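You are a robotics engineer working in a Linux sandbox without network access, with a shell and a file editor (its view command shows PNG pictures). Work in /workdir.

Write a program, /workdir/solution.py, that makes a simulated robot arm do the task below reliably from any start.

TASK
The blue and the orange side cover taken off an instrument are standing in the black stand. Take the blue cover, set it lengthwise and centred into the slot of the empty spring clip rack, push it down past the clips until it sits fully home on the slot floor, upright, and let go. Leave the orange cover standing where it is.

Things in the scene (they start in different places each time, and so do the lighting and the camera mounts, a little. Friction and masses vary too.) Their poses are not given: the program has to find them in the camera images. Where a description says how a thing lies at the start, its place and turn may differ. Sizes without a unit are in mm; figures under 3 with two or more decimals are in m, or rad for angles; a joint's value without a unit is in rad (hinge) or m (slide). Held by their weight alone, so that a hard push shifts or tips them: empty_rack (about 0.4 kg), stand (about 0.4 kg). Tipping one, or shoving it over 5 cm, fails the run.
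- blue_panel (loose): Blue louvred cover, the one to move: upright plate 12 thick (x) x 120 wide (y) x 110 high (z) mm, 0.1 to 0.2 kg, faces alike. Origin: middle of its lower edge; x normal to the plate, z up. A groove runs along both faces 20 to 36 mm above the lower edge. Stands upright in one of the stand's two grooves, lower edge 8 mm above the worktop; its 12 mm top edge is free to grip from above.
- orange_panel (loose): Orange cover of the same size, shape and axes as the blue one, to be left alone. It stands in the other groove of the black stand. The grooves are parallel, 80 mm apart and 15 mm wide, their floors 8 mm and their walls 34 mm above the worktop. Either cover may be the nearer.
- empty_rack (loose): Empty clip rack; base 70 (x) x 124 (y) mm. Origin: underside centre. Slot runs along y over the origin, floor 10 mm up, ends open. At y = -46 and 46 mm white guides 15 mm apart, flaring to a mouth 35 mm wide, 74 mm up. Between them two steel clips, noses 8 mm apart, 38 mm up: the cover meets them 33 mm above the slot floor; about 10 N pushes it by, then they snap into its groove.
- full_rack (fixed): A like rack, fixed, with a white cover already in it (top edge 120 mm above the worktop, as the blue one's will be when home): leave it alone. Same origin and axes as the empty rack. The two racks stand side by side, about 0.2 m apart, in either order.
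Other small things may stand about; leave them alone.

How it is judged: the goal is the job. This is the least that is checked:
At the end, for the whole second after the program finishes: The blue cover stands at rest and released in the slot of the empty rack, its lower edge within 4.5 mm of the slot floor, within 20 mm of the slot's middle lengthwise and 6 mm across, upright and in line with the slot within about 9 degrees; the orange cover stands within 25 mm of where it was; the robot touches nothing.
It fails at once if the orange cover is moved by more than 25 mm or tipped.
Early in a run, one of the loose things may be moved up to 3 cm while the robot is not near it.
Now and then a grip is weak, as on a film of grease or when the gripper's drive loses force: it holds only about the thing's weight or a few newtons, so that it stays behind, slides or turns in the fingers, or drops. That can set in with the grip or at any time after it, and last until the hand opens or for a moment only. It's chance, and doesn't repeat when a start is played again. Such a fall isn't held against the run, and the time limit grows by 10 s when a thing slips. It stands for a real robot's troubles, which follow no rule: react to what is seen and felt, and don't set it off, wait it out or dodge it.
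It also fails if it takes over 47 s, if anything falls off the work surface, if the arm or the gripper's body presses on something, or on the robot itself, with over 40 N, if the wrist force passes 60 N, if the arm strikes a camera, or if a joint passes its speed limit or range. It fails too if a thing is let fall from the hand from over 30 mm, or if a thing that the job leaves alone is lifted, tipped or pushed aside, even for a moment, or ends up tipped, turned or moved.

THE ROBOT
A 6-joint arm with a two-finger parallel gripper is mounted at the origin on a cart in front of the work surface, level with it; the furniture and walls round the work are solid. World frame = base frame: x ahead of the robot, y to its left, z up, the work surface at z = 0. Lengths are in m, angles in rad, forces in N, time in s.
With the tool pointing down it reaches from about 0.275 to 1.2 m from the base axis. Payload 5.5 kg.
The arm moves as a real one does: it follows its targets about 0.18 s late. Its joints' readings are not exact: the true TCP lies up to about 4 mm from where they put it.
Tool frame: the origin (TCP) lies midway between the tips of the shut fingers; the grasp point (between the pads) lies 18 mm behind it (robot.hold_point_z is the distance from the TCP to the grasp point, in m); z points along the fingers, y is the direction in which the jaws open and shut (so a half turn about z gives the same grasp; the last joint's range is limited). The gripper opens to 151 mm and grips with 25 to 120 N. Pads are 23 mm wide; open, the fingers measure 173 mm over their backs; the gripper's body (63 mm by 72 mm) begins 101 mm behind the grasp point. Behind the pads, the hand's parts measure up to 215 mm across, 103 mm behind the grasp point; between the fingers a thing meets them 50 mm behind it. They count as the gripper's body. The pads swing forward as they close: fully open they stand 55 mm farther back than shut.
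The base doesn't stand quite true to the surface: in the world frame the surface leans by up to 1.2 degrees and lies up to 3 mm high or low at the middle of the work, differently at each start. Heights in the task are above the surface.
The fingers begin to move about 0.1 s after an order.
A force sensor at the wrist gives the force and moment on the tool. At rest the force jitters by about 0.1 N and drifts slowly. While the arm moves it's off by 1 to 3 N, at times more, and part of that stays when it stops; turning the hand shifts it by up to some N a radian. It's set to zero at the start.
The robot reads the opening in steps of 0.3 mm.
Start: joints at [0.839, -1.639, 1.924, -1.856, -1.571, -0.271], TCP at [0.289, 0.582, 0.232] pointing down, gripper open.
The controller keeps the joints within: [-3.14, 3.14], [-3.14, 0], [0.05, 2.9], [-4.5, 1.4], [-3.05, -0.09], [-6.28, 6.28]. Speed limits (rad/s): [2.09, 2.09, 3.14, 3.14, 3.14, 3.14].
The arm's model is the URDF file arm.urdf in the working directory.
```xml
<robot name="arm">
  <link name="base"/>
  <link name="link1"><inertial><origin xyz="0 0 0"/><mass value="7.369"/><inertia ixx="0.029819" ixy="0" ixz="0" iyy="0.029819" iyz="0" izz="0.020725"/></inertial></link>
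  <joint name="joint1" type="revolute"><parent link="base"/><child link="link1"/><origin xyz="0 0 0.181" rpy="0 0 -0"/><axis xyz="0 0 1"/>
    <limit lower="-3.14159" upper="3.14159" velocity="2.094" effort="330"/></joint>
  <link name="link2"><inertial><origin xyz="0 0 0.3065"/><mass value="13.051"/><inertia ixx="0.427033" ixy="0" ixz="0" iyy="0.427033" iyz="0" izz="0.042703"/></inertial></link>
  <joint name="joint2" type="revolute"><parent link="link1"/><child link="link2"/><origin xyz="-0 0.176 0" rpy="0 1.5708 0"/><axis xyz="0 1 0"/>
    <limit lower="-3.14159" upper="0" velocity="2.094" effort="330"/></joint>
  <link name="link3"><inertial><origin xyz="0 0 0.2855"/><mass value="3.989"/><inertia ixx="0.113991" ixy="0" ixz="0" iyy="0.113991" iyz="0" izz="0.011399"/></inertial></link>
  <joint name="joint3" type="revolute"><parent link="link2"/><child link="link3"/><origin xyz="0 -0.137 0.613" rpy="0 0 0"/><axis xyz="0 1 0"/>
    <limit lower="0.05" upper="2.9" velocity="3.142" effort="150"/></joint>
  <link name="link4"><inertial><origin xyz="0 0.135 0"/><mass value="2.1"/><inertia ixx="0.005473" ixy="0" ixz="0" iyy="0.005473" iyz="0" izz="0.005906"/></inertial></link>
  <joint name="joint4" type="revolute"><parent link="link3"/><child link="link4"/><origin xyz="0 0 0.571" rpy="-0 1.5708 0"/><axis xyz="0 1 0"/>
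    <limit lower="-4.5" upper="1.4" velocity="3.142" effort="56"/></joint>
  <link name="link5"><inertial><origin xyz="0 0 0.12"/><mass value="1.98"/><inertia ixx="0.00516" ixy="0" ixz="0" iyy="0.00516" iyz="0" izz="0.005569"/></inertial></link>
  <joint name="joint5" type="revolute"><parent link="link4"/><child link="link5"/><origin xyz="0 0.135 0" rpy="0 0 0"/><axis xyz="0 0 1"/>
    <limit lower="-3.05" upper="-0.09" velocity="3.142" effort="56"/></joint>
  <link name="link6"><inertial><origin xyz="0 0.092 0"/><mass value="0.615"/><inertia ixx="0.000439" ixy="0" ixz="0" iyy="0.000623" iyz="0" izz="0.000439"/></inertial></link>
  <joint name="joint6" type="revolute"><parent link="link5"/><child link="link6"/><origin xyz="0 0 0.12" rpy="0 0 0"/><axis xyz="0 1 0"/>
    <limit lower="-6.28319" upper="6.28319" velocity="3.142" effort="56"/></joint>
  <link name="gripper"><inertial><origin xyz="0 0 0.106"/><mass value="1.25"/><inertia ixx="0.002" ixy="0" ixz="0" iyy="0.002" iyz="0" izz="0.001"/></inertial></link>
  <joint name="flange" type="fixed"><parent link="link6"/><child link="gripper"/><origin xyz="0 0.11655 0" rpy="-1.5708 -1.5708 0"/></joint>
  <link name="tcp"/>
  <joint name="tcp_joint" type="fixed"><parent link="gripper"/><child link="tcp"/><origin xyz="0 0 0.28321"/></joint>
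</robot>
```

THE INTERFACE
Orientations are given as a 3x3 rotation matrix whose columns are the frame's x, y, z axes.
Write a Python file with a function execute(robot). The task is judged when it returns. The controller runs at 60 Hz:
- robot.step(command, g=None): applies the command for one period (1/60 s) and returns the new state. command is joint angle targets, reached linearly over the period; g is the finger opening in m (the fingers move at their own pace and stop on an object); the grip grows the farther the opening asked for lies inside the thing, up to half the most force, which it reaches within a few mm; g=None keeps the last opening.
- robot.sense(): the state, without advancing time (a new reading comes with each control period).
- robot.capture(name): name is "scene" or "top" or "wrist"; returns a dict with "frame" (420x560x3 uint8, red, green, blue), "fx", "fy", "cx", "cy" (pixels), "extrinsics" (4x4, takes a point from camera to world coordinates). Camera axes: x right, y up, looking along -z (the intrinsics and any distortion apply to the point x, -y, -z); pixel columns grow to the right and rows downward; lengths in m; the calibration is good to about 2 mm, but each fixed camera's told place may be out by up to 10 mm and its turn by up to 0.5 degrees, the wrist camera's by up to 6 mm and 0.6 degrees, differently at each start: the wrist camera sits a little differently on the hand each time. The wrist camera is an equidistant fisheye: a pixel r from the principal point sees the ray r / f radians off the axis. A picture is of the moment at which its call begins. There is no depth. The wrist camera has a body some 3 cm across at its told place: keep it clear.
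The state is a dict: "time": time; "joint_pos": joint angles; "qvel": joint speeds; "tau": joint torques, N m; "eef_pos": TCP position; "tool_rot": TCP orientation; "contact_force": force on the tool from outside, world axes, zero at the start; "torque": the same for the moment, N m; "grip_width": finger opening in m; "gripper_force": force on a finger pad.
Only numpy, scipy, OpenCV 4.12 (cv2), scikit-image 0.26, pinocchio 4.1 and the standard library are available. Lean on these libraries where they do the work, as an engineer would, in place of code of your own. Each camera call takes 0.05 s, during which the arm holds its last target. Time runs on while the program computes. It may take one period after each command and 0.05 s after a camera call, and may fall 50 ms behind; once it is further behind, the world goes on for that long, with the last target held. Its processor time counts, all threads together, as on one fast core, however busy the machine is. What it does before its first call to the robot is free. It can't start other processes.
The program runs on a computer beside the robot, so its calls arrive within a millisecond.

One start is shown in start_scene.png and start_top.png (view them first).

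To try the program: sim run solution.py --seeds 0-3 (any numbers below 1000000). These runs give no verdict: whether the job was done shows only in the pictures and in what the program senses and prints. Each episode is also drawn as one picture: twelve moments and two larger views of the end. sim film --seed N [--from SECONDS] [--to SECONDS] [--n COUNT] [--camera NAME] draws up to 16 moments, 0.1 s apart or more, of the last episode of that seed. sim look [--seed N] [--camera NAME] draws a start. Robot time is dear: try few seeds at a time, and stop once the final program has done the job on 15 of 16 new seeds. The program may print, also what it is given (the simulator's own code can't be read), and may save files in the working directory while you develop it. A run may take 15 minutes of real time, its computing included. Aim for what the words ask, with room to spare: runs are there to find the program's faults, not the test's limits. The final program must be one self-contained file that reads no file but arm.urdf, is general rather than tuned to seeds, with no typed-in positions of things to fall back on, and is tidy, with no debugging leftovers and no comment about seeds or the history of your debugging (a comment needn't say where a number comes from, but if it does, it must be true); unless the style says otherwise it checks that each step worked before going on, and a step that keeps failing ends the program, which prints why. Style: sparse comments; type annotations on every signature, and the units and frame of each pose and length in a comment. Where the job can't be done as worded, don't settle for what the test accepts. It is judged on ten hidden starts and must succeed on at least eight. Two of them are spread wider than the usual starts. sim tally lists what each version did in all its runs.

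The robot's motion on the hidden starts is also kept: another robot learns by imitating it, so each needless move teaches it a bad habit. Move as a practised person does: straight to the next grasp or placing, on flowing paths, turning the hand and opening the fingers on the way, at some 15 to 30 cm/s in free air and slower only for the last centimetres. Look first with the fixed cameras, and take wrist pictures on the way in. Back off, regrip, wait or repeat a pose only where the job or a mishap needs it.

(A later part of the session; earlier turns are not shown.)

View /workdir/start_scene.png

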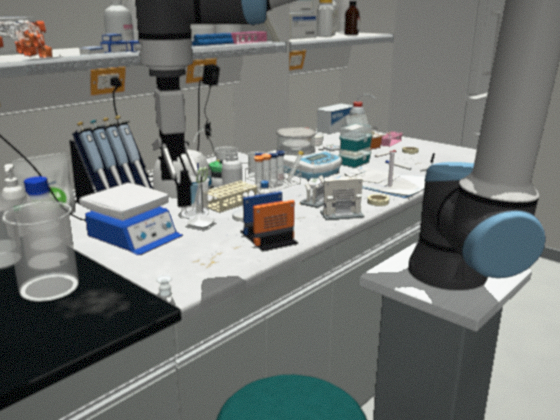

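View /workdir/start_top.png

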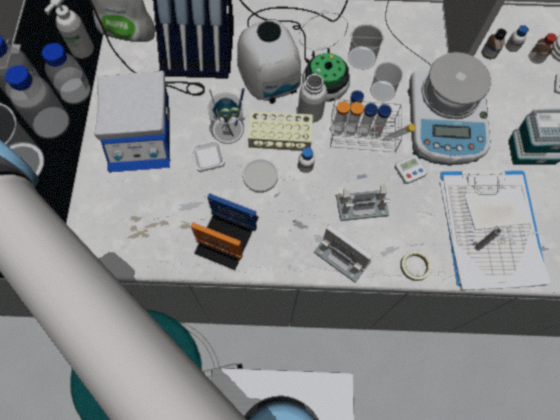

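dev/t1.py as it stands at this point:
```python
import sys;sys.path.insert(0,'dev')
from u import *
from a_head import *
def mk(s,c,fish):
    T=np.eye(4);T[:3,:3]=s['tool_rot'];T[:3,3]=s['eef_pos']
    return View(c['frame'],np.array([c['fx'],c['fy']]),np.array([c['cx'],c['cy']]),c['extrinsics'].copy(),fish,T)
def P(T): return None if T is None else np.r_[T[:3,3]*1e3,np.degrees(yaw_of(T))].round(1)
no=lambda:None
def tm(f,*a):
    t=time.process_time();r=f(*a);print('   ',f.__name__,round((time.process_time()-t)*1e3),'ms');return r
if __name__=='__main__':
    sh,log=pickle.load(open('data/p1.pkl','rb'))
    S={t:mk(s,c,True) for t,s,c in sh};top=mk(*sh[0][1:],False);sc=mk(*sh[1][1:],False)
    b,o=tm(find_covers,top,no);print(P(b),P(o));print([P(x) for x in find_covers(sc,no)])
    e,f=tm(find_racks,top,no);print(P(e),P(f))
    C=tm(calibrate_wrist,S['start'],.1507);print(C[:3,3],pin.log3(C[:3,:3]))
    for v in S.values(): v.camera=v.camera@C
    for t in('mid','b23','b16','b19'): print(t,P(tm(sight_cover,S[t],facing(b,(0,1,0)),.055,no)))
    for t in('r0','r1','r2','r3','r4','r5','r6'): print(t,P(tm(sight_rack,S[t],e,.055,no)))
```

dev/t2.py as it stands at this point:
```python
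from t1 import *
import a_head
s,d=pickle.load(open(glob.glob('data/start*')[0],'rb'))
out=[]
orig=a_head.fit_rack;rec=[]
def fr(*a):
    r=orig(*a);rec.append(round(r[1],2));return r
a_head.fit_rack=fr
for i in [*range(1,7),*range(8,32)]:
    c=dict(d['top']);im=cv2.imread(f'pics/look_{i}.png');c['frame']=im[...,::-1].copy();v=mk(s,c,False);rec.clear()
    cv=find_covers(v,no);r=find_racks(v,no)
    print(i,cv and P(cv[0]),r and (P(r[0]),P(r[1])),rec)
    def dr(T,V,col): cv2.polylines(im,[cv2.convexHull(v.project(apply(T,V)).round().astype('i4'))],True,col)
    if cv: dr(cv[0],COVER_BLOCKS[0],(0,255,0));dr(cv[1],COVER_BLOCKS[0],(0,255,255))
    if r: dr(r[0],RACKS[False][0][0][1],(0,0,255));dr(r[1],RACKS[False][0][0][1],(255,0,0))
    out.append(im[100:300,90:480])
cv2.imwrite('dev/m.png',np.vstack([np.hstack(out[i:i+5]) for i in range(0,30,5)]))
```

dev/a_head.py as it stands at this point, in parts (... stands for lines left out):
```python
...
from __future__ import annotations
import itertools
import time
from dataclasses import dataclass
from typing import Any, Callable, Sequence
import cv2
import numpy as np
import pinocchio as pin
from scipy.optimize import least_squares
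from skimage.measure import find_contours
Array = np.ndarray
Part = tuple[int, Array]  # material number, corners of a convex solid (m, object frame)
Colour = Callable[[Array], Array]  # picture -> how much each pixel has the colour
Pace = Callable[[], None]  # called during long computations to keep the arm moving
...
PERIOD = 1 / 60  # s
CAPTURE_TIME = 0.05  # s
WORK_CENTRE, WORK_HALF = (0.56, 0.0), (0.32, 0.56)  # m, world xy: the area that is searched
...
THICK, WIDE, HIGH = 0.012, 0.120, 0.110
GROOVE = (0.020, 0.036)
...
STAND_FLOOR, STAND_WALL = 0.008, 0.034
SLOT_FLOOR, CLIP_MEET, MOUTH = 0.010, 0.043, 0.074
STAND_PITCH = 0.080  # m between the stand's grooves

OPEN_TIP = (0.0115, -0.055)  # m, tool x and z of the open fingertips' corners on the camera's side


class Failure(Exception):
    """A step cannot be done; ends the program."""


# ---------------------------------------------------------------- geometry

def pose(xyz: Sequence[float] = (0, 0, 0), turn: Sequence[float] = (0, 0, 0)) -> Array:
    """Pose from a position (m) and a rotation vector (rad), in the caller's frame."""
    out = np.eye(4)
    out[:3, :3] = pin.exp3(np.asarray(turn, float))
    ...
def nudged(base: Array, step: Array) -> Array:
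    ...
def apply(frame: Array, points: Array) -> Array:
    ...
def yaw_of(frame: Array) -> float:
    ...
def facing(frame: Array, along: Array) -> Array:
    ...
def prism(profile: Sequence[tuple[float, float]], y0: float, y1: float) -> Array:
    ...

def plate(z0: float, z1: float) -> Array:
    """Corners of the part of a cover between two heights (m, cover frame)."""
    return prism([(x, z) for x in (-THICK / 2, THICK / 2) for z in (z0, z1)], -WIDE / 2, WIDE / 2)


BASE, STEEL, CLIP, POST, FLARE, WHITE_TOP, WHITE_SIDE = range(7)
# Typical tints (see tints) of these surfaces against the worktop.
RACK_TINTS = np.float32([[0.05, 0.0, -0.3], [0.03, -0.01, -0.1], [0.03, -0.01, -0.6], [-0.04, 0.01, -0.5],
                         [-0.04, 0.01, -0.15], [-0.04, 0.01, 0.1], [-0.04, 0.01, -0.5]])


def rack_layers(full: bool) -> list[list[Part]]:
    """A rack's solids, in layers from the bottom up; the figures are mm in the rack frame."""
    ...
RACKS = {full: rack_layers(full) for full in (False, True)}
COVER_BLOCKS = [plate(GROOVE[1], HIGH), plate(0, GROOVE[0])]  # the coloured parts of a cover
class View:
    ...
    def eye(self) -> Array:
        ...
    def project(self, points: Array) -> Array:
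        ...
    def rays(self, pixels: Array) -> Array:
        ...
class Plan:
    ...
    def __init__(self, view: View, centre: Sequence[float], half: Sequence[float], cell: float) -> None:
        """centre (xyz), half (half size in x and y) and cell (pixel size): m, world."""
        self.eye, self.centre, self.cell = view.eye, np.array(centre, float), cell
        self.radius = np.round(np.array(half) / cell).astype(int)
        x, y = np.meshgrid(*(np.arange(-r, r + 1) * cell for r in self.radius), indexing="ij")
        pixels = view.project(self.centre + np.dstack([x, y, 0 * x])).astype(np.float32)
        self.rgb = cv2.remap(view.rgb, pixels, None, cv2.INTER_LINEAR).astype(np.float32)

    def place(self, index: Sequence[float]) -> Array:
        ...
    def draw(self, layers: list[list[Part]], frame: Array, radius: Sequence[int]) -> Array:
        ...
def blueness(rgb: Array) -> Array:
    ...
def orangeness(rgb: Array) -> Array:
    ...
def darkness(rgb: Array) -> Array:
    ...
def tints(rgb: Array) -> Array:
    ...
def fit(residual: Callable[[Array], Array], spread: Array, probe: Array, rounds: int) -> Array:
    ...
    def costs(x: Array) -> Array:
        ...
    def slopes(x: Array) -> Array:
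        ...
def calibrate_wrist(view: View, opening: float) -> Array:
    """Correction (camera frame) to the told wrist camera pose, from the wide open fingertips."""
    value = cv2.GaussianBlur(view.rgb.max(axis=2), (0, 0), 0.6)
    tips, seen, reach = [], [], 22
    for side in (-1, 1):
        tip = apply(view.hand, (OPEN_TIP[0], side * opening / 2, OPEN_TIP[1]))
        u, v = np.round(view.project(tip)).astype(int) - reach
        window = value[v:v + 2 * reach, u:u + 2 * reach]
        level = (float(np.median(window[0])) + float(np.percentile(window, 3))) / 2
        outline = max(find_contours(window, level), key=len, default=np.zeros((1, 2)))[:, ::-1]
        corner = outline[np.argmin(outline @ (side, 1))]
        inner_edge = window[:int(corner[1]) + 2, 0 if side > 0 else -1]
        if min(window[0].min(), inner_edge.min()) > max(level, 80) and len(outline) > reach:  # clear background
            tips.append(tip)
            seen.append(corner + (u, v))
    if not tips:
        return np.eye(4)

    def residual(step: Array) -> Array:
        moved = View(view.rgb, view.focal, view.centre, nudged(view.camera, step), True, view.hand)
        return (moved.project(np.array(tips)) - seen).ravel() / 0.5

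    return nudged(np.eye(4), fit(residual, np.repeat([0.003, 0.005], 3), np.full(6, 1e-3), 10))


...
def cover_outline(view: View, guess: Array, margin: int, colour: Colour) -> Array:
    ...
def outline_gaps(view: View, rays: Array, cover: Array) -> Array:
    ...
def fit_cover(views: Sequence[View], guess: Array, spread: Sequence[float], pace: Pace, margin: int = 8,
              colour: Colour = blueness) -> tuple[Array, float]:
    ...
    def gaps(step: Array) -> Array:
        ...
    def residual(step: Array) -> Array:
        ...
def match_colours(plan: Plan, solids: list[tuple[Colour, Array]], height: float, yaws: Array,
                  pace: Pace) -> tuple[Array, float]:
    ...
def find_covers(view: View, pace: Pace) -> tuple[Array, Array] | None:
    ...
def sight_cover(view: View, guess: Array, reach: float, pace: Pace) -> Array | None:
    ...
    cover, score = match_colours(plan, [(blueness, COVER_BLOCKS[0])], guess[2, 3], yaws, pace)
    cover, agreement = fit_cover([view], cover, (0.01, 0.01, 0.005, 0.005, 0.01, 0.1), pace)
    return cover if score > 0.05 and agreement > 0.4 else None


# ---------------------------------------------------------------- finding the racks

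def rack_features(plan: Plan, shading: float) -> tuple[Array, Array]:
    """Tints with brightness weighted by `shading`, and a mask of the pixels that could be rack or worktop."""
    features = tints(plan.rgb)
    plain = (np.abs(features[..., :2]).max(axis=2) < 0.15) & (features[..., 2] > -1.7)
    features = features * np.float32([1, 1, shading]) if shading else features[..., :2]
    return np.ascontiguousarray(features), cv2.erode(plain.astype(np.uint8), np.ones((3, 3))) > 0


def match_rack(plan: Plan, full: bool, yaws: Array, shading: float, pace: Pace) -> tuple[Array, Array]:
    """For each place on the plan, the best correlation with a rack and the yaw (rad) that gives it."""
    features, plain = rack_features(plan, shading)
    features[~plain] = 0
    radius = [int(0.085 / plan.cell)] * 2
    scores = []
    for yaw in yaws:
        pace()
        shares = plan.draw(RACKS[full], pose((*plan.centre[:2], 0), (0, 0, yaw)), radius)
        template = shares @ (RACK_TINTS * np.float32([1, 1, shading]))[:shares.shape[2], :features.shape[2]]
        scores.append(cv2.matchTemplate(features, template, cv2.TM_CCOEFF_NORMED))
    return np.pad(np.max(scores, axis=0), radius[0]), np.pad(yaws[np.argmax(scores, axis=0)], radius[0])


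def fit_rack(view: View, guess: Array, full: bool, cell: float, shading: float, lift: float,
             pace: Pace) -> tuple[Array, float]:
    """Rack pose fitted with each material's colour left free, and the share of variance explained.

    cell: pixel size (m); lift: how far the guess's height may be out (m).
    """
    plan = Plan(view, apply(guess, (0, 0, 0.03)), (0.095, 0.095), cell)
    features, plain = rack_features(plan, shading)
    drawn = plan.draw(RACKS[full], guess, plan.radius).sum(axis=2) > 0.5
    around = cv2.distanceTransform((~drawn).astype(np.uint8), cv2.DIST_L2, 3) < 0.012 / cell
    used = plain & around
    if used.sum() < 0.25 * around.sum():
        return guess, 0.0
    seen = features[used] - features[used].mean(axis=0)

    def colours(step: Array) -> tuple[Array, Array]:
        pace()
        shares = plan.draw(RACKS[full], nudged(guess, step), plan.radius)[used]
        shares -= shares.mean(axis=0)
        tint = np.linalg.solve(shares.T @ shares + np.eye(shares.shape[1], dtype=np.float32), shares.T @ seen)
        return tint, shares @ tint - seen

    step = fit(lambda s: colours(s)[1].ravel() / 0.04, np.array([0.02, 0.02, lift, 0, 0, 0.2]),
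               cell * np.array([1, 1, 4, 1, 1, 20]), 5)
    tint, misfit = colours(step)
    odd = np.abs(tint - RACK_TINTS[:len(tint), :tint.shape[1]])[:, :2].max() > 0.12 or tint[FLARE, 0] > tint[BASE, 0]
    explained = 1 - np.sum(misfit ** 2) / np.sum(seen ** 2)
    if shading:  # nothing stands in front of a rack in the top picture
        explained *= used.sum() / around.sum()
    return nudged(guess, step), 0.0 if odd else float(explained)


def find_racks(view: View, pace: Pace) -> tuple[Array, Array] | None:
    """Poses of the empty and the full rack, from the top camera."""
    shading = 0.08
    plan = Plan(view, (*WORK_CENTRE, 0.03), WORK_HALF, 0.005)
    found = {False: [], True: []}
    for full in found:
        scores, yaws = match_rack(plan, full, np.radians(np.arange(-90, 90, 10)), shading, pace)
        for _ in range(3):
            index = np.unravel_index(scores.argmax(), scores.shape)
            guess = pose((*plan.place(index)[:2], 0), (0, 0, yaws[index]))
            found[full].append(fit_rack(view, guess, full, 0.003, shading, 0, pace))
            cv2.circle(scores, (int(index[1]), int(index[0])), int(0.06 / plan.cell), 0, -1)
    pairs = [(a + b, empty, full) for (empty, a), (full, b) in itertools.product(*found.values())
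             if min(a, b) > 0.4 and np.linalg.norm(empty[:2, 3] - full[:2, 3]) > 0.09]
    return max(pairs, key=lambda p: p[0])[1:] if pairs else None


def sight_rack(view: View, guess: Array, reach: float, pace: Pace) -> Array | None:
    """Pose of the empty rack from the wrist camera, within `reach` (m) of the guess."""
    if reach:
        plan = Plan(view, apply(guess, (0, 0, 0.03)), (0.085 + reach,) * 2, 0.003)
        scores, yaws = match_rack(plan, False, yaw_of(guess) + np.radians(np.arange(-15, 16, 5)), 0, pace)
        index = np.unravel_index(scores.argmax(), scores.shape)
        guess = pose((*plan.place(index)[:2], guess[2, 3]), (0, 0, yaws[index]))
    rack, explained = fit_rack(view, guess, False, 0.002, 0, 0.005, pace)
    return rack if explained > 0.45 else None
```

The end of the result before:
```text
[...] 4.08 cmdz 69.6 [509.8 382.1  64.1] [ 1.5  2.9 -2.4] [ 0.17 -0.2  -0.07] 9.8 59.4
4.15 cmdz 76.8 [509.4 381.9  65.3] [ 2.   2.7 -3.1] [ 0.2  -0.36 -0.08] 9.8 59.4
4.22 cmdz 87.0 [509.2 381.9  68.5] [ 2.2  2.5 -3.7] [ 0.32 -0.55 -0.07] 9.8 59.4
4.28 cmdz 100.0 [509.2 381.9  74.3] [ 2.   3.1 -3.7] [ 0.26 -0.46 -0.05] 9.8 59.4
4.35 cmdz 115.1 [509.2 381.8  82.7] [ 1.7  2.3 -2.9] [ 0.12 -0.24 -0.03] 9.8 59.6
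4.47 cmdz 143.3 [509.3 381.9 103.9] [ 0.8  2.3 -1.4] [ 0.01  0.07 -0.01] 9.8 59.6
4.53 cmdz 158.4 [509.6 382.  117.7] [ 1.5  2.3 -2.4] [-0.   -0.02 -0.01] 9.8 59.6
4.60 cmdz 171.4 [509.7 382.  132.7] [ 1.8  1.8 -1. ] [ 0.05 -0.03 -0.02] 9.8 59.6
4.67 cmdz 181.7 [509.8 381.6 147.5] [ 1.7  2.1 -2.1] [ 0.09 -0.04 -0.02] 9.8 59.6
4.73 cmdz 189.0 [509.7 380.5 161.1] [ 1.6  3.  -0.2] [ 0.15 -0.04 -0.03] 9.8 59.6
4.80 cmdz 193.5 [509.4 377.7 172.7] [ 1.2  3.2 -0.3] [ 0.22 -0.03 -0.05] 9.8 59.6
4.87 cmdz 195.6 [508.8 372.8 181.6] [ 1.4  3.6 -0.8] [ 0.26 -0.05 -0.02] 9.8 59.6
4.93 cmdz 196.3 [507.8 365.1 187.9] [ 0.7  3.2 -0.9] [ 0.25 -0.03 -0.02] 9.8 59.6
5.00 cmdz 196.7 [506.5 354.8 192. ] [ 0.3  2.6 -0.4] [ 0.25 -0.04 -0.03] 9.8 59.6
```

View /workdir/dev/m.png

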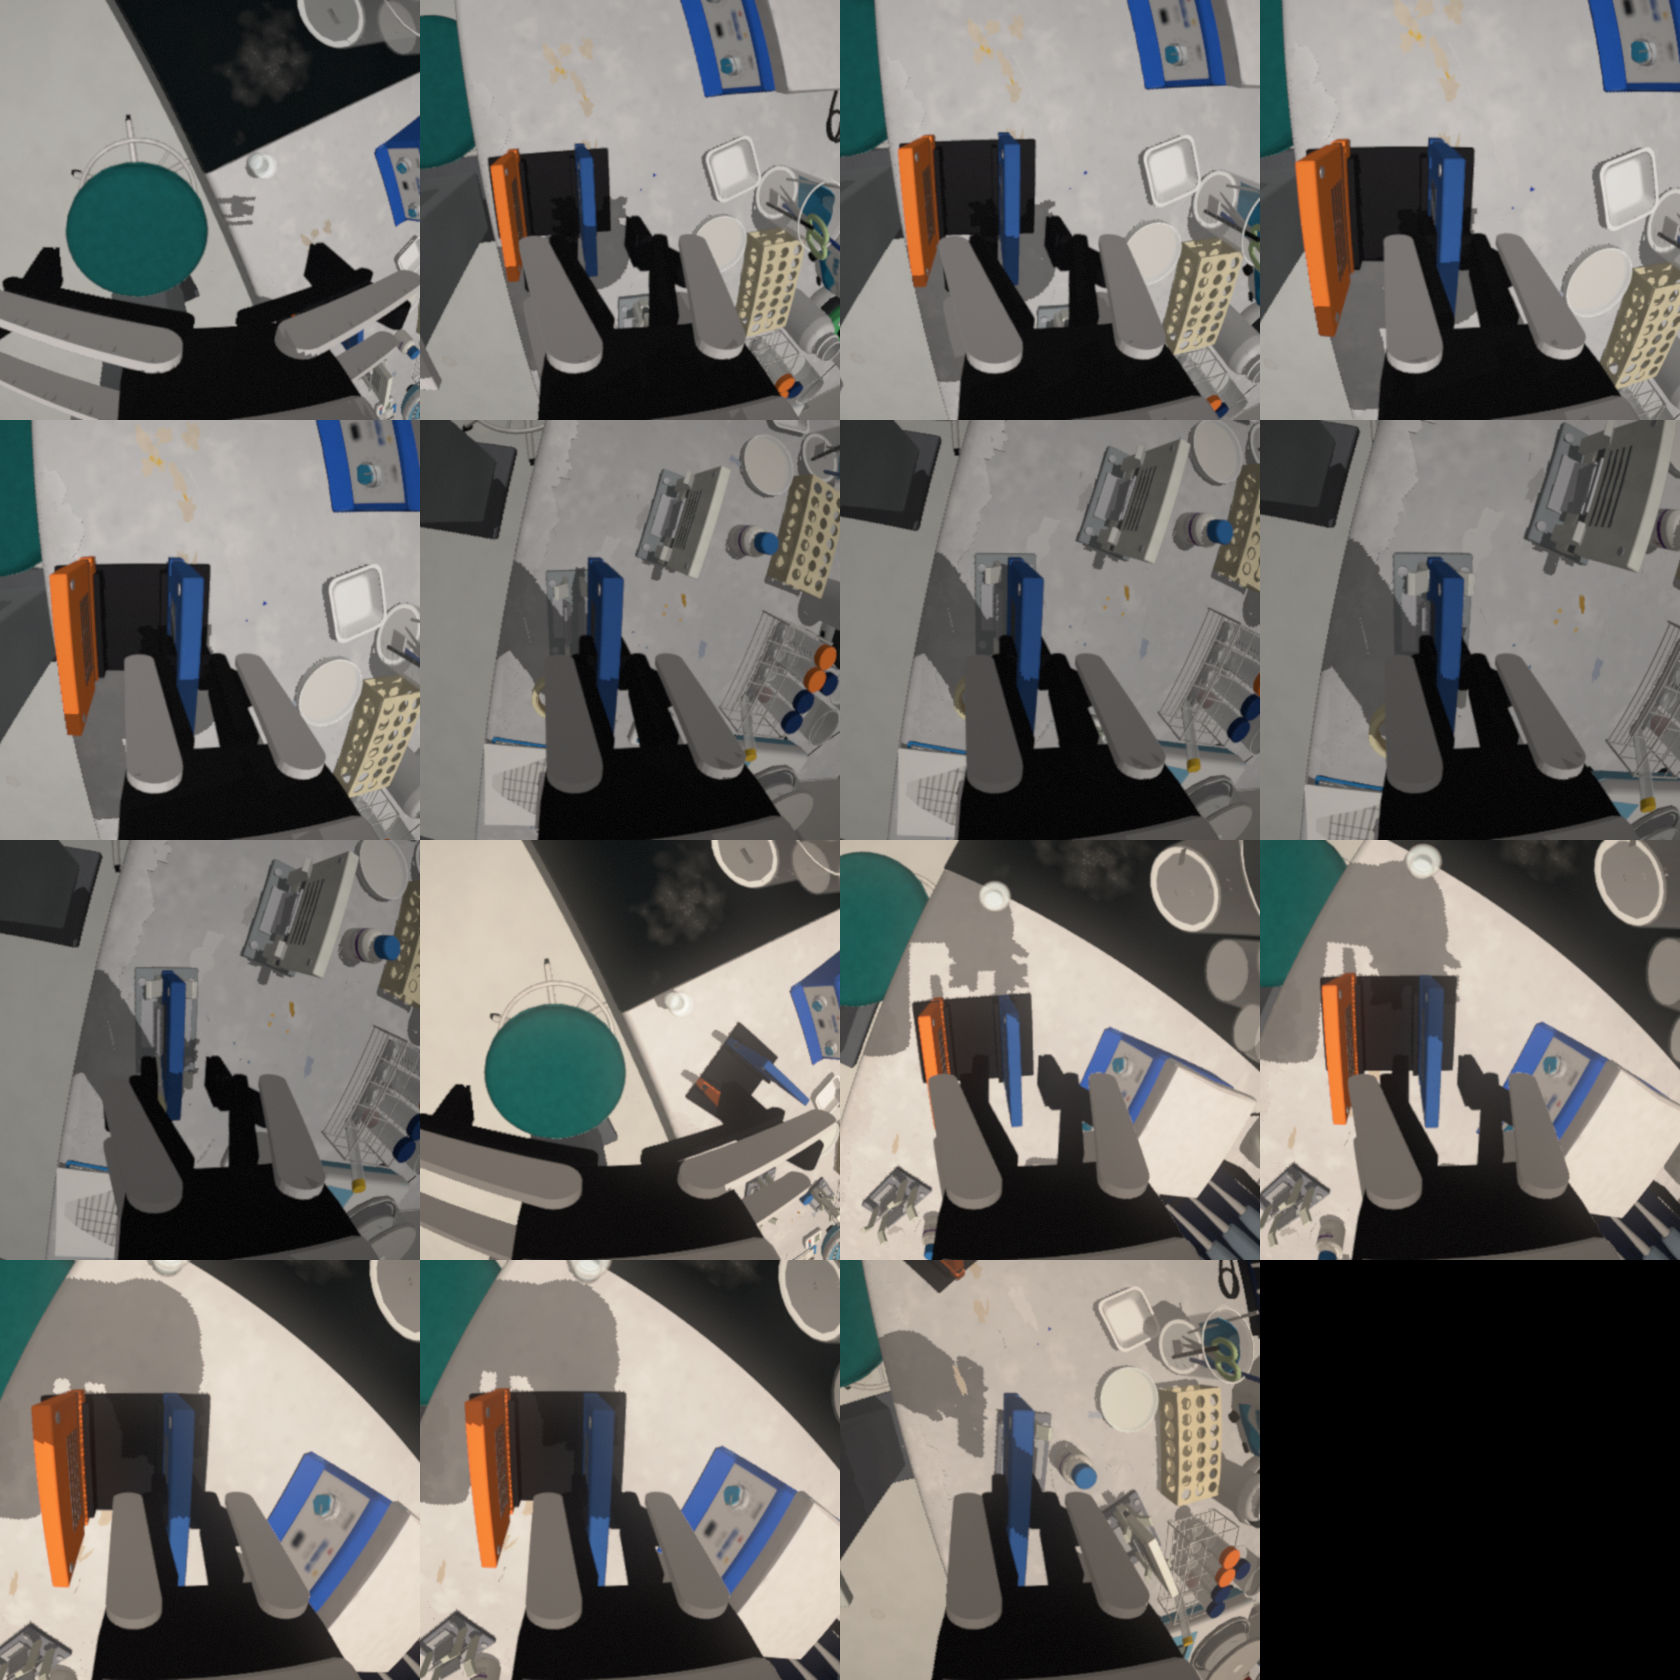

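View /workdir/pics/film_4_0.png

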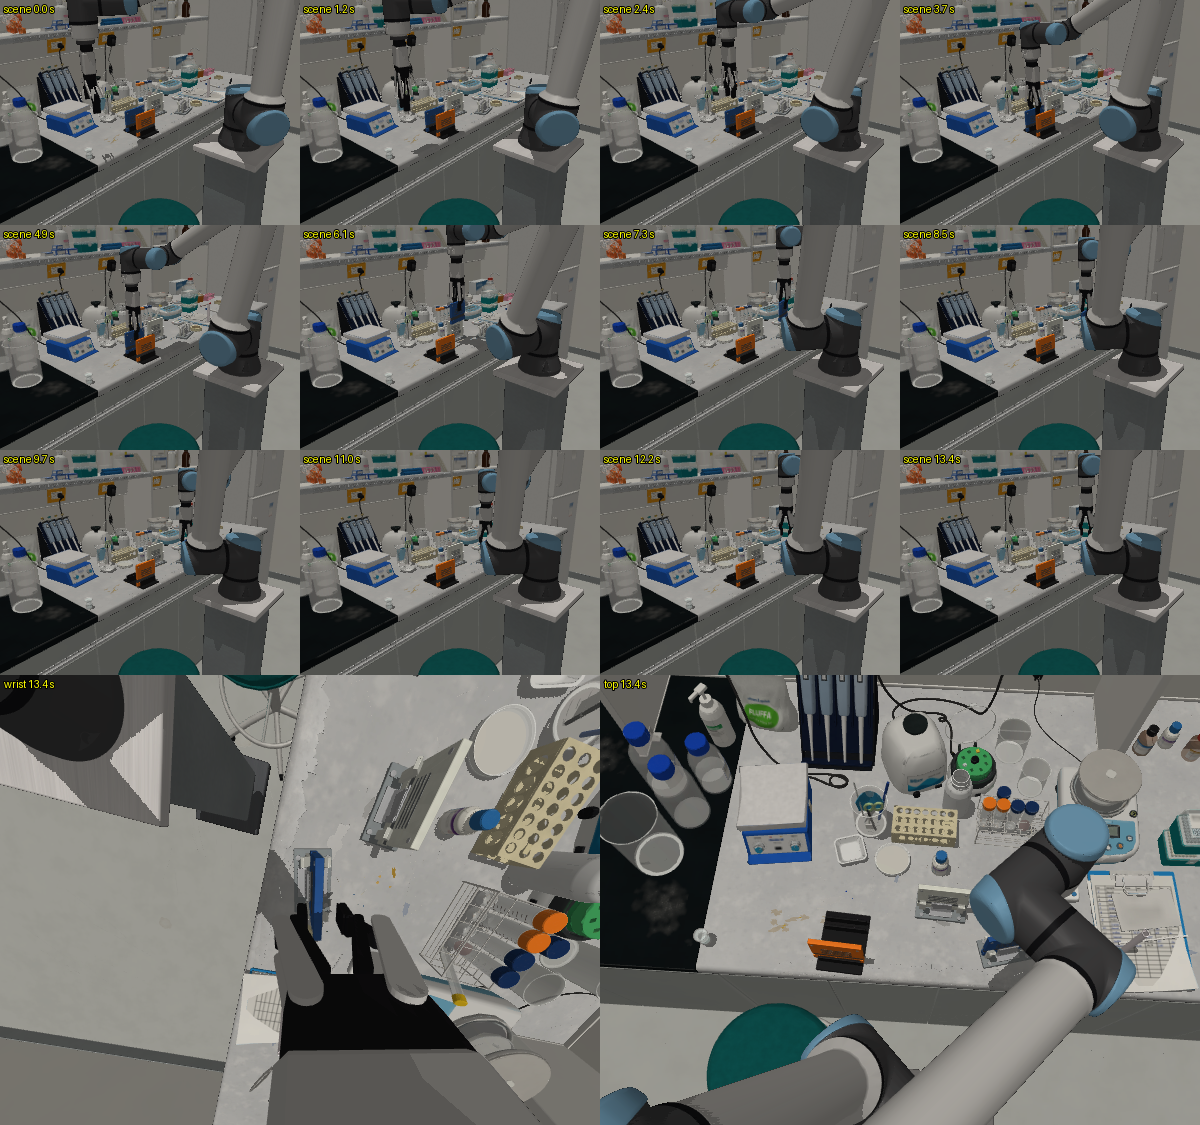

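```bash
cd /workdir; cat > dev/ed.py <<'E'
class Ed:
    def __init__(s,f): s.f=f;s.s=open(f).read()
    def rep(s,a,b): assert s.s.count(a)==1,(s.s.count(a),a); s.s=s.s.replace(a,b)
    def span(s,a,b,c): i=s.s.index(a);j=s.s.index(b,i) if b else len(s.s);s.s=s.s[:i]+c+s.s[j:]
    def save(s): open(s.f,'w').write(s.s)
E
python3 - <<'E'
import sys;sys.path.insert(0,'dev')
from ed import Ed
e=Ed('dev/a_head.py')
e.rep('''        pixels = view.project(self.centre + np.dstack([x, y, 0 * x])).astype(np.float32)
        self.rgb = cv2.remap(view.rgb, pixels, None, cv2.INTER_LINEAR).astype(np.float32)
''','''        points = self.centre + np.dstack([x, y, 0 * x])
        self.rgb = cv2.remap(view.rgb, view.project(points).astype(np.float32), None, cv2.INTER_LINEAR).astype(np.float32)
        self.open = self.rgb.any(axis=2)  # in the picture, and not behind the fingers' links
        if view.fisheye:
            sight = (points - view.eye) @ view.hand[:3, :3]
            self.open &= -sight[..., 0] < LINK_SLOPE * sight[..., 2]
''')
e.rep("\n\n\nclass Failure","\nLINK_SLOPE = 0.4  # tool -x over z of the wrist camera's line of sight past the fingers' links\n\n\nclass Failure")
e.span("def tints","def fit(","")
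e.span("def rack_features","def fit_rack",'''def rack_features(plan: Plan, shading: float) -> tuple[Array, Array]:
    """Tints of a plan, and a mask of the pixels that could be rack or worktop.

    The tints are log blue-yellow, green-magenta and, weighted by `shading`, brightness, each
    against the worktop's. Shadows change only the last.
    """
    r, g, b = cv2.split(np.log(cv2.GaussianBlur(plan.rgb, (3, 3), 0.6) + 2))
    tints = np.dstack([(b - r) / 1.41, (2 * g - r - b) / 2.45, (r + g + b) / 3])
    greyish = plan.open & (np.abs(tints[..., 0]) < 0.25) & (g > np.log(40))
    if greyish.any():
        tints -= np.median(tints[greyish][::3], axis=0)
    plain = plan.open & (np.abs(tints[..., :2]).max(axis=2) < 0.15) & (tints[..., 2] > -1.7) & (g > np.log(24))
    tints = tints * np.float32([1, 1, shading]) if shading else tints[..., :2]
    return np.ascontiguousarray(tints), cv2.erode(plain.astype(np.uint8), np.ones((3, 3))) > 0


def match_rack(plan: Plan, full: bool, yaws: Array, shading: float, count: int, pace: Pace) -> list[Array]:
    """The `count` rack poses, on the plan and with one of the yaws (rad), that correlate best."""
    features, plain = rack_features(plan, shading)
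    features[~plain] = 0
    radius, height = int(0.08 / plan.cell), plan.centre[2] - RACK_PLANE
    energy = cv2.boxFilter((features ** 2).sum(axis=2), -1, (2 * radius + 1,) * 2, normalize=False)
    energy = np.maximum(energy[radius:-radius, radius:-radius], 0)
    layers = []
    for yaw in yaws:
        pace()
        shares = plan.draw(RACKS[full], pose((*plan.centre[:2], height), (0, 0, yaw)), (radius, radius))
        template = shares @ (RACK_TINTS * np.float32([1, 1, shading]))[:shares.shape[2], :features.shape[2]]
        power = (template ** 2).sum(axis=2)
        shown = cv2.matchTemplate(plain.astype(np.float32), power, cv2.TM_CCORR)
        floor = 0.15 * power.sum()
        layers.append(cv2.matchTemplate(features, template, cv2.TM_CCORR) / np.sqrt((shown + floor) * (energy + floor)))
    scores, best = np.max(layers, axis=0), yaws[np.argmax(layers, axis=0)]
    poses = []
    for _ in range(count):
        row, column = map(int, np.unravel_index(scores.argmax(), scores.shape))
        poses.append(pose((*plan.place((row + radius, column + radius))[:2], height), (0, 0, best[row, column])))
        cv2.circle(scores, (column, row), 10 if shading else 4, -1, -1)
    return poses


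''')
e.rep("(see tints)","(see rack_features)")
e.rep("\nOPEN_TIP","RACK_PLANE = 0.03  # m above the worktop: the plane on which racks are compared with pictures\n\nOPEN_TIP")
e.span("def find_racks",None,'''def find_racks(view: View, pace: Pace) -> tuple[Array, Array] | None:
    """Poses of the empty and the full rack, from the top camera."""
    shading, yaws = 0.08, np.radians(np.arange(-90, 90, 10))
    plan = Plan(view, (*WORK_CENTRE, RACK_PLANE), WORK_HALF, 0.005)
    found = [[fit_rack(view, guess, full, 0.003, shading, 0, pace) for guess in match_rack(plan, full, yaws, shading, 4, pace)]
             for full in (False, True)]
    pairs = [(a + b, empty, full) for (empty, a), (full, b) in itertools.product(*found)
             if min(a, b) > 0.4 and np.linalg.norm(empty[:2, 3] - full[:2, 3]) > 0.09]
    return max(pairs, key=lambda p: p[0])[1:] if pairs else None


def sight_rack(view: View, guess: Array, reach: float, pace: Pace) -> Array | None:
    """Pose of the empty rack from the wrist camera, within `reach` (m) of the guess."""
    starts = [guess]
    if reach:
        plan = Plan(view, apply(guess, (0, 0, RACK_PLANE)), (0.08 + reach,) * 2, 0.003)
        starts = match_rack(plan, False, yaw_of(guess) + np.radians(np.arange(-15, 16, 5)), 0, 3, pace)
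    best, explained = guess, 0.0
    for start in starts:
        if explained < 0.75:
            best, explained = max((best, explained), fit_rack(view, start, False, 0.002, 0, 0.004, pace), key=lambda f: f[1])
    return best if explained > 0.45 else None
''')
e.rep("apply(guess, (0, 0, 0.03)), (0.095","apply(guess, (0, 0, RACK_PLANE)), (0.095")
e.rep("used.sum() < 0.25 * around.sum()","used.sum() < 0.12 * around.sum()")
e.rep("level = (float(np.median(window[0])) + float(np.percentile(window, 3))) / 2","level = 0.2 * np.median(window[0]) + 0.8 * np.percentile(window, 3)")
e.rep("> max(level, 80) and len(outline) > reach:  # clear background","> max(level, 50) and len(outline) > reach:  # clear background")
e.rep("seen.append(corner + (u, v))","seen.append(corner + (u, v) + 0.7 * np.array([side, 1]))  # so low a level lies inside the edge")
e.s=e.s.replace("+ 0.7 * np.array([side, 1])","- 0.7 * np.array([side, 1])")
e.save()
E
cat > dev/t4.py <<'E'
from t1 import *
import a_head
orig=a_head.fit_rack
def fr(*a):
    r=orig(*a);print('      ',P(a[1]),P(r[0]),round(r[1],2));return r
a_head.fit_rack=fr
out=[]
for f,ks in(('2222764',(6,7,8)),('2222652',(6,))):
    sh,log=pickle.load(open(f'data/run_{f}.pkl','rb'));V=[mk(s,c,n=='wrist') for n,s,c in sh]
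    C=calibrate_wrist(V[1],.1507);print(C[:3,3],pin.log3(C[:3,:3]));rack=find_racks(V[0],no)[0]
    for k in ks:
        v=V[k];v.camera=v.camera@C;r=tm(sight_rack,v,rack,.055,no);print(P(r))
        p=Plan(v,apply(rack,(0,0,.03)),(.135,.135),.002);t,m=rack_features(p,0)
        a=np.dstack([128+t[...,0]*1200,128+t[...,1]*1200,128-t[...,0]*1200])*m[...,None]
        out.append(np.vstack([p.rgb[...,::-1],a]))
    t=np.array([l[2]['time'] for l in log]);p=np.array([l[2]['eef_pos'] for l in log]);print((np.linalg.norm(np.diff(p,axis=0),axis=1)/np.diff(t)*100)[100:400:2].round(0))
cv2.imwrite('dev/m.png',cv2.resize(np.clip(np.hstack(out),0,255).astype('u1'),None,fx=3,fy=3))
E
export OMP_NUM_THREADS=1 OPENBLAS_NUM_THREADS=1; python3 dev/t4.py; cp dev/m.png dev/m2.png; python3 dev/t2.py
```

View /workdir/dev/m2.png

```text
[-0.0012  0.0037 -0.0027] [ 0.002   0.0005 -0.005 ]
       [ 445. -170.    0.   10.] [ 441.7 -171.4    0.    14. ] 0.86
       [545. -35.   0.  -0.] [545.2 -33.5   0.   -4. ] 0.56
       [ 320. -260.    0.   -0.] [ 306.9 -259.7    0.    -0. ] 0.59
       [320. -40.   0. -10.] [306.7 -41.    0.   -4.8] 0.51
       [545. -35.   0.  -0.] [545.  -32.5   0.   -4. ] 0.88
       [770.   0.   0.  -0.] [770.   0.   0.  -0.] 0.0
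       [775.  50.   0.  -0.] [767.4  39.3   0.   -1.6] 0.0
       [540. -85.   0. -10.] [540.6 -69.2   0.   -5.6] 0.52
       [ 435.7 -183.4    0.    14. ] [ 436.8 -184.5   -3.8   14.9] 0.93
    sight_rack 49 ms
[ 436.8 -184.5   -3.8   14.9]
       [ 435.7 -183.4    0.    14. ] [ 437.1 -184.5   -4.3   14.7] 0.93
    sight_rack 50 ms
[ 437.1 -184.5   -4.3   14.7]
       [ 435.7 -183.4    0.    14. ] [ 435.8 -184.6   -7.2   15.1] 0.93
    sight_rack 95 ms
[ 435.8 -184.6   -7.2   15.1]
[27. 27. 27. 27. 27. 27. 27. 28. 27. 28. 28. 28. 27. 26. 25. 23. 22. 20. 19. 15. 13. 12. 11. 10. 10.  9.  8.  7.  7.  5.  5.  6.  5.  5.  4.  3.  2.
  2.  1.  1.  1.  1.  3.  4.  6.  8. 10. 11. 12. 14. 15. 16. 15. 15. 14. 13. 11.  9.  8.  6.  4.  3.  2.  2.  1.  1.  0.  1.  0.  0.  0.  0.  1.  1.
  1.  0.  0.  0.  0.  0.  1.  2.  3.  4.  6.  7.  9. 11. 13. 15. 19. 21. 20. 22. 23. 23. 22. 21. 20. 19. 18. 16. 15. 14. 15. 16. 17. 19. 20. 22. 23.
 24. 25. 26. 26. 27. 26. 27. 27. 27. 27. 27. 27. 27. 27. 27. 27. 27. 27. 27. 27. 27. 27. 27. 27. 27. 27. 27. 26. 26. 25. 23. 22. 20. 18. 16. 15. 11.
  9.  9.]
[ 0.0033  0.0028 -0.006 ] [ 0.0017 -0.0005  0.0072]
       [470.  70.   0. -10.] [467.3  71.7   0.  -14.5] 0.87
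       [640. -95.   0.  20.] [642.1 -95.2   0.   22.1] 0.6
       [320. 340.   0. -10.] [305.3 333.5   0.   -9.1] 0.58
       [ 630. -145.    0.  -30.] [ 626.6 -136.5    0.   -24.1] 0.22
       [645. -95.   0.  20.] [642.8 -95.1   0.   22.9] 0.85
       [750.  50.   0.  -0.] [749.4  49.4   0.   -0.6] 0.0
       [755.   0.   0.  -0.] [747.1  13.9   0.   -0.4] 0.0
       [ 650. -145.    0.   -0.] [ 646.8 -129.9    0.    10. ] 0.48
       [491.3  50.7   0.  -14.5] [494.1  49.4 -10.9 -14.1] 0.89
    sight_rack 64 ms
[494.1  49.4 -10.9 -14.1]
[20. 19. 15. 13. 12. 11. 11. 10.  9.  8.  8.  8.  7.  7.  7.  7.  7.  6.  4.  3.  2.  2.  1.  1.  2.  3.  4.  5.  8.  9. 12. 13. 14. 15. 15. 15. 15.
 14. 12. 11.  9.  7.  6.  4.  3.  2.  2.  1.  1.  1.  1.  0.  0.  0.  0.  0.  0.  0.  0.  0.  0.  0.  0.  0.  1.  1.  3.  5.  6.  8. 10. 12. 14. 16.
 21. 21. 21. 22. 23. 23. 22. 20. 19. 18. 17. 16. 15. 15. 16. 16. 18. 20. 21. 23. 24. 25. 26. 26. 26. 26. 27. 27. 27. 27. 27. 27. 27. 27. 27. 27. 27.
 27. 27. 27. 26. 26. 25. 24. 23. 21. 20. 18. 16. 14. 10.  9.  9.  9.]
1 [481.9 201.6   8.  173.8] (array([ 441.8, -171.3,    0. ,   13.8]), array([545. , -32.6,   0. ,  -3.9])) [0.86, 0.57, 0.6, 0.19, 0.87, 0.0, 0.0, 0.52]
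2 [ 529.   414.8    8.  -147.2] (array([507.5,  80.4,   0. , -12.4]), array([694.6, -82.3,   0. ,  25.5])) [0.88, 0.62, 0.33, 0.0, 0.85, 0.0, 0.0, 0.47]
3 [579.3 213.3   8.  156.6] (array([ 590.9, -261.2,    0. ,   20. ]), array([610.3, -27.1,   0. ,  -7.9])) [0.79, 0.53, 0.32, 0.0, 0.82, 0.0, 0.66, 0.51]
4 [ 535.2  188.9    8.  -171.9] (array([624.1, -64.5,   0. ,  -9.6]), array([ 614.9, -233.6,    0. ,  -14.9])) [0.89, 0.56, 0.36, 0.35, 0.89, 0.0, 0.63, 0.0]
5 [545.9 199.    8.  164.2] (array([ 637.8, -241.1,    0. ,   21. ]), array([574.9, -67.8,   0. ,  12.9])) [0.81, 0.56, 0.36, 0.0, 0.89, 0.34, 0.51, 0.0]
6 [445.5 212.5   8.  -10. ] (array([550.6, -50.3,   0. ,  -2. ]), array([ 547.2, -257.2,    0. ,    3.3])) [0.69, 0.28, 0.48, 0.13, 0.31, 0.85, 0.54, 0.6]
8 [517.9 380.6   8.  -13.1] (array([ 537.6, -108.4,    0. ,  -21. ]), array([561.9, 134.4,   0. ,   2.9])) [0.84, 0.61, 0.31, 0.28, 0.88, 0.34, 0.34, 0.0]
9 [534.7 262.7   8.  147.5] (array([ 671.7, -250.1,    0. ,   25.1]), array([457.2, -19.6,   0. , -30.8])) [0.84, 0.62, 0.19, 0.0, 0.9, 0.0, 0.46, 0.0]
10 [408.9 309.3   8.   20. ] (array([ 644.4, -158. ,    0. ,   -6.4]), array([559.2,  34.5,   0. ,  27. ])) [0.83, 0.28, 0.16, 0.53, 0.85, 0.63, 0.26, 0.63]
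11 [499.8 143.4   8.  -10.2] (array([ 639.1, -141.1,    0. ,  -10.9]), array([ 479.7, -109.2,    0. ,  -29.6])) [0.8, 0.68, 0.2, 0.26, 0.9, 0.0, 0.32, 0.38]
12 [526.3 141.3   8.  148.1] (array([ 659.6, -189.8,    0. ,  -10. ]), array([456.3, -86.6,   0. , -27.5])) [0.9, 0.58, 0.37, 0.0, 0.91, 0.0, 0.64, 0.43]
13 [423.  194.8   8.  -21. ] (array([ 403.6, -278.7,    0. ,    5.7]), array([518.2, -76.2,   0. ,  16.8])) [0.78, 0.48, 0.28, 0.58, 0.84, 0.0, 0.41, 0.0]
14 [575.9 186.4   8.  170.6] (array([ 440.7, -156.1,    0. ,   -2.9]), array([ 662.1, -104.8,    0. ,   12.9])) [0.82, 0.51, 0.34, 0.35, 0.83, 0.0, 0.48, 0.34]
15 [528.9 192.    8.  178.6] (array([ 554. , -284.4,    0. ,   -1.2]), array([522.3, -95. ,   0. ,  -1.5])) [0.89, 0.61, 0.3, 0.24, 0.9, 0.25, 0.64, 0.31]
16 [461.  305.1   8.   30. ] (array([522. ,  -0.8,   0. , -10.2]), array([ 654.7, -100.1,    0. ,   14.7])) [0.89, 0.52, 0.0, 0.51, 0.78, 0.0, 0.65, 0.44]
17 [499.7 399.4   8.  -29.8] (array([ 607.9, -252.8,    0. ,   -6.2]), array([491.6,  95.6,   0. , -17.2])) [0.81, 0.63, 0.33, 0.31, 0.92, 0.36, 0.35, 0.59]
18 [539.5 139.    8.  167.5] (array([ 636.4, -112.5,    0. ,    5.3]), array([ 495.3, -111.5,    0. ,   14.8])) [0.77, 0.62, 0.38, 0.33, 0.88, 0.36, 0.56, 0.25]
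19 [437.5 262.3   8.    0.1] (array([ 652.5, -178. ,    0. ,    3.7]), array([532.1,  10.7,   0. ,  -8.5])) [0.85, 0.55, 0.26, 0.33, 0.89, 0.63, 0.29, 0.67]
20 [466.1 253.9   8.  -29.3] (array([ 598.9, -208.5,    0. ,    7.7]), array([507.5, -42.9,   0. , -27.2])) [0.79, 0.64, 0.0, 0.0, 0.88, 0.0, 0.09, 0.0]
21 [459.1 361.8   8.  -18.7] (array([455.9,  91.2,   0. ,  -2.5]), array([ 574.7, -132.2,    0. ,  -15. ])) [0.84, 0.53, 0.26, 0.44, 0.86, 0.0, 0.0, 0.48]
22 [407.7 211.2   8.    7.2] (array([ 588.3, -191.3,    0. ,   16.5]), array([507.2, -40.8,   0. ,   8. ])) [0.65, 0.4, 0.3, 0.39, 0.74, 0.0, 0.38, 0.0]
23 [467.1 299.9   8.  -31. ] (array([520. ,  48. ,   0. , -12.2]), array([ 400.6, -165.8,    0. ,  -14.5])) [0.82, 0.47, 0.5, 0.13, 0.86, 0.35, 0.35, 0.64]
24 [484.1 228.8   8.    0.2] (array([438.9, -77.2,   0. ,  -5.1]), array([ 532.5, -207.1,    0. ,   -8.4])) [0.56, 0.79, 0.3, 0.19, 0.82, 0.3, 0.0, 0.45]
25 [521.5 196.1   8.  153.9] (array([ 623.2, -187.4,    0. ,    2.4]), array([498.1, -60.9,   0. , -26.7])) [0.82, 0.53, 0.0, 0.0, 0.88, 0.0, 0.62, 0.0]
26 [ 527.2  182.     8.  -172.5] (array([ 591.1, -243.6,    0. ,  -21. ]), array([569.3, -76.5,   0. ,  14.8])) [0.78, 0.0, 0.67, 0.34, 0.88, 0.33, 0.29, 0.35]
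27 [ 525.1  120.3    8.  -175.9] (array([ 481.1, -159.4,    0. ,    4.6]), array([615.6, -81. ,   0. ,   5.1])) [0.65, 0.55, 0.0, 0.28, 0.74, 0.71, 0.0, 0.3]
28 [437.8 325.2   8.   22.7] (array([521.9,   6.3,   0. ,   0.3]), array([624.2, -74.3,   0. ,   3.6])) [0.9, 0.53, 0.36, 0.29, 0.87, 0.53, 0.0, 0.0]
29 [571.  207.5   8.  166.7] (array([ 633.1, -222.9,    0. ,    9.8]), array([533.8, -17.7,   0. ,   3.4])) [0.78, 0.65, 0.34, 0.0, 0.86, 0.0, 0.56, 0.33]
30 [500.  415.9   8.  173.4] (array([477.3, 110.1,   0. ,  -9.9]), array([571.1, -51.4,   0. ,   1.1])) [0.8, 0.61, 0.0, 0.0, 0.89, 0.0, 0.65, 0.54]
31 [523.  363.3   8.  164.4] (array([ 537.9, -297.7,    0. ,   12.7]), array([540.1,  90. ,   0. ,  15.3])) [0.89, 0.66, 0.51, 0.49, 0.89, 0.0, 0.0, 0.62]
```

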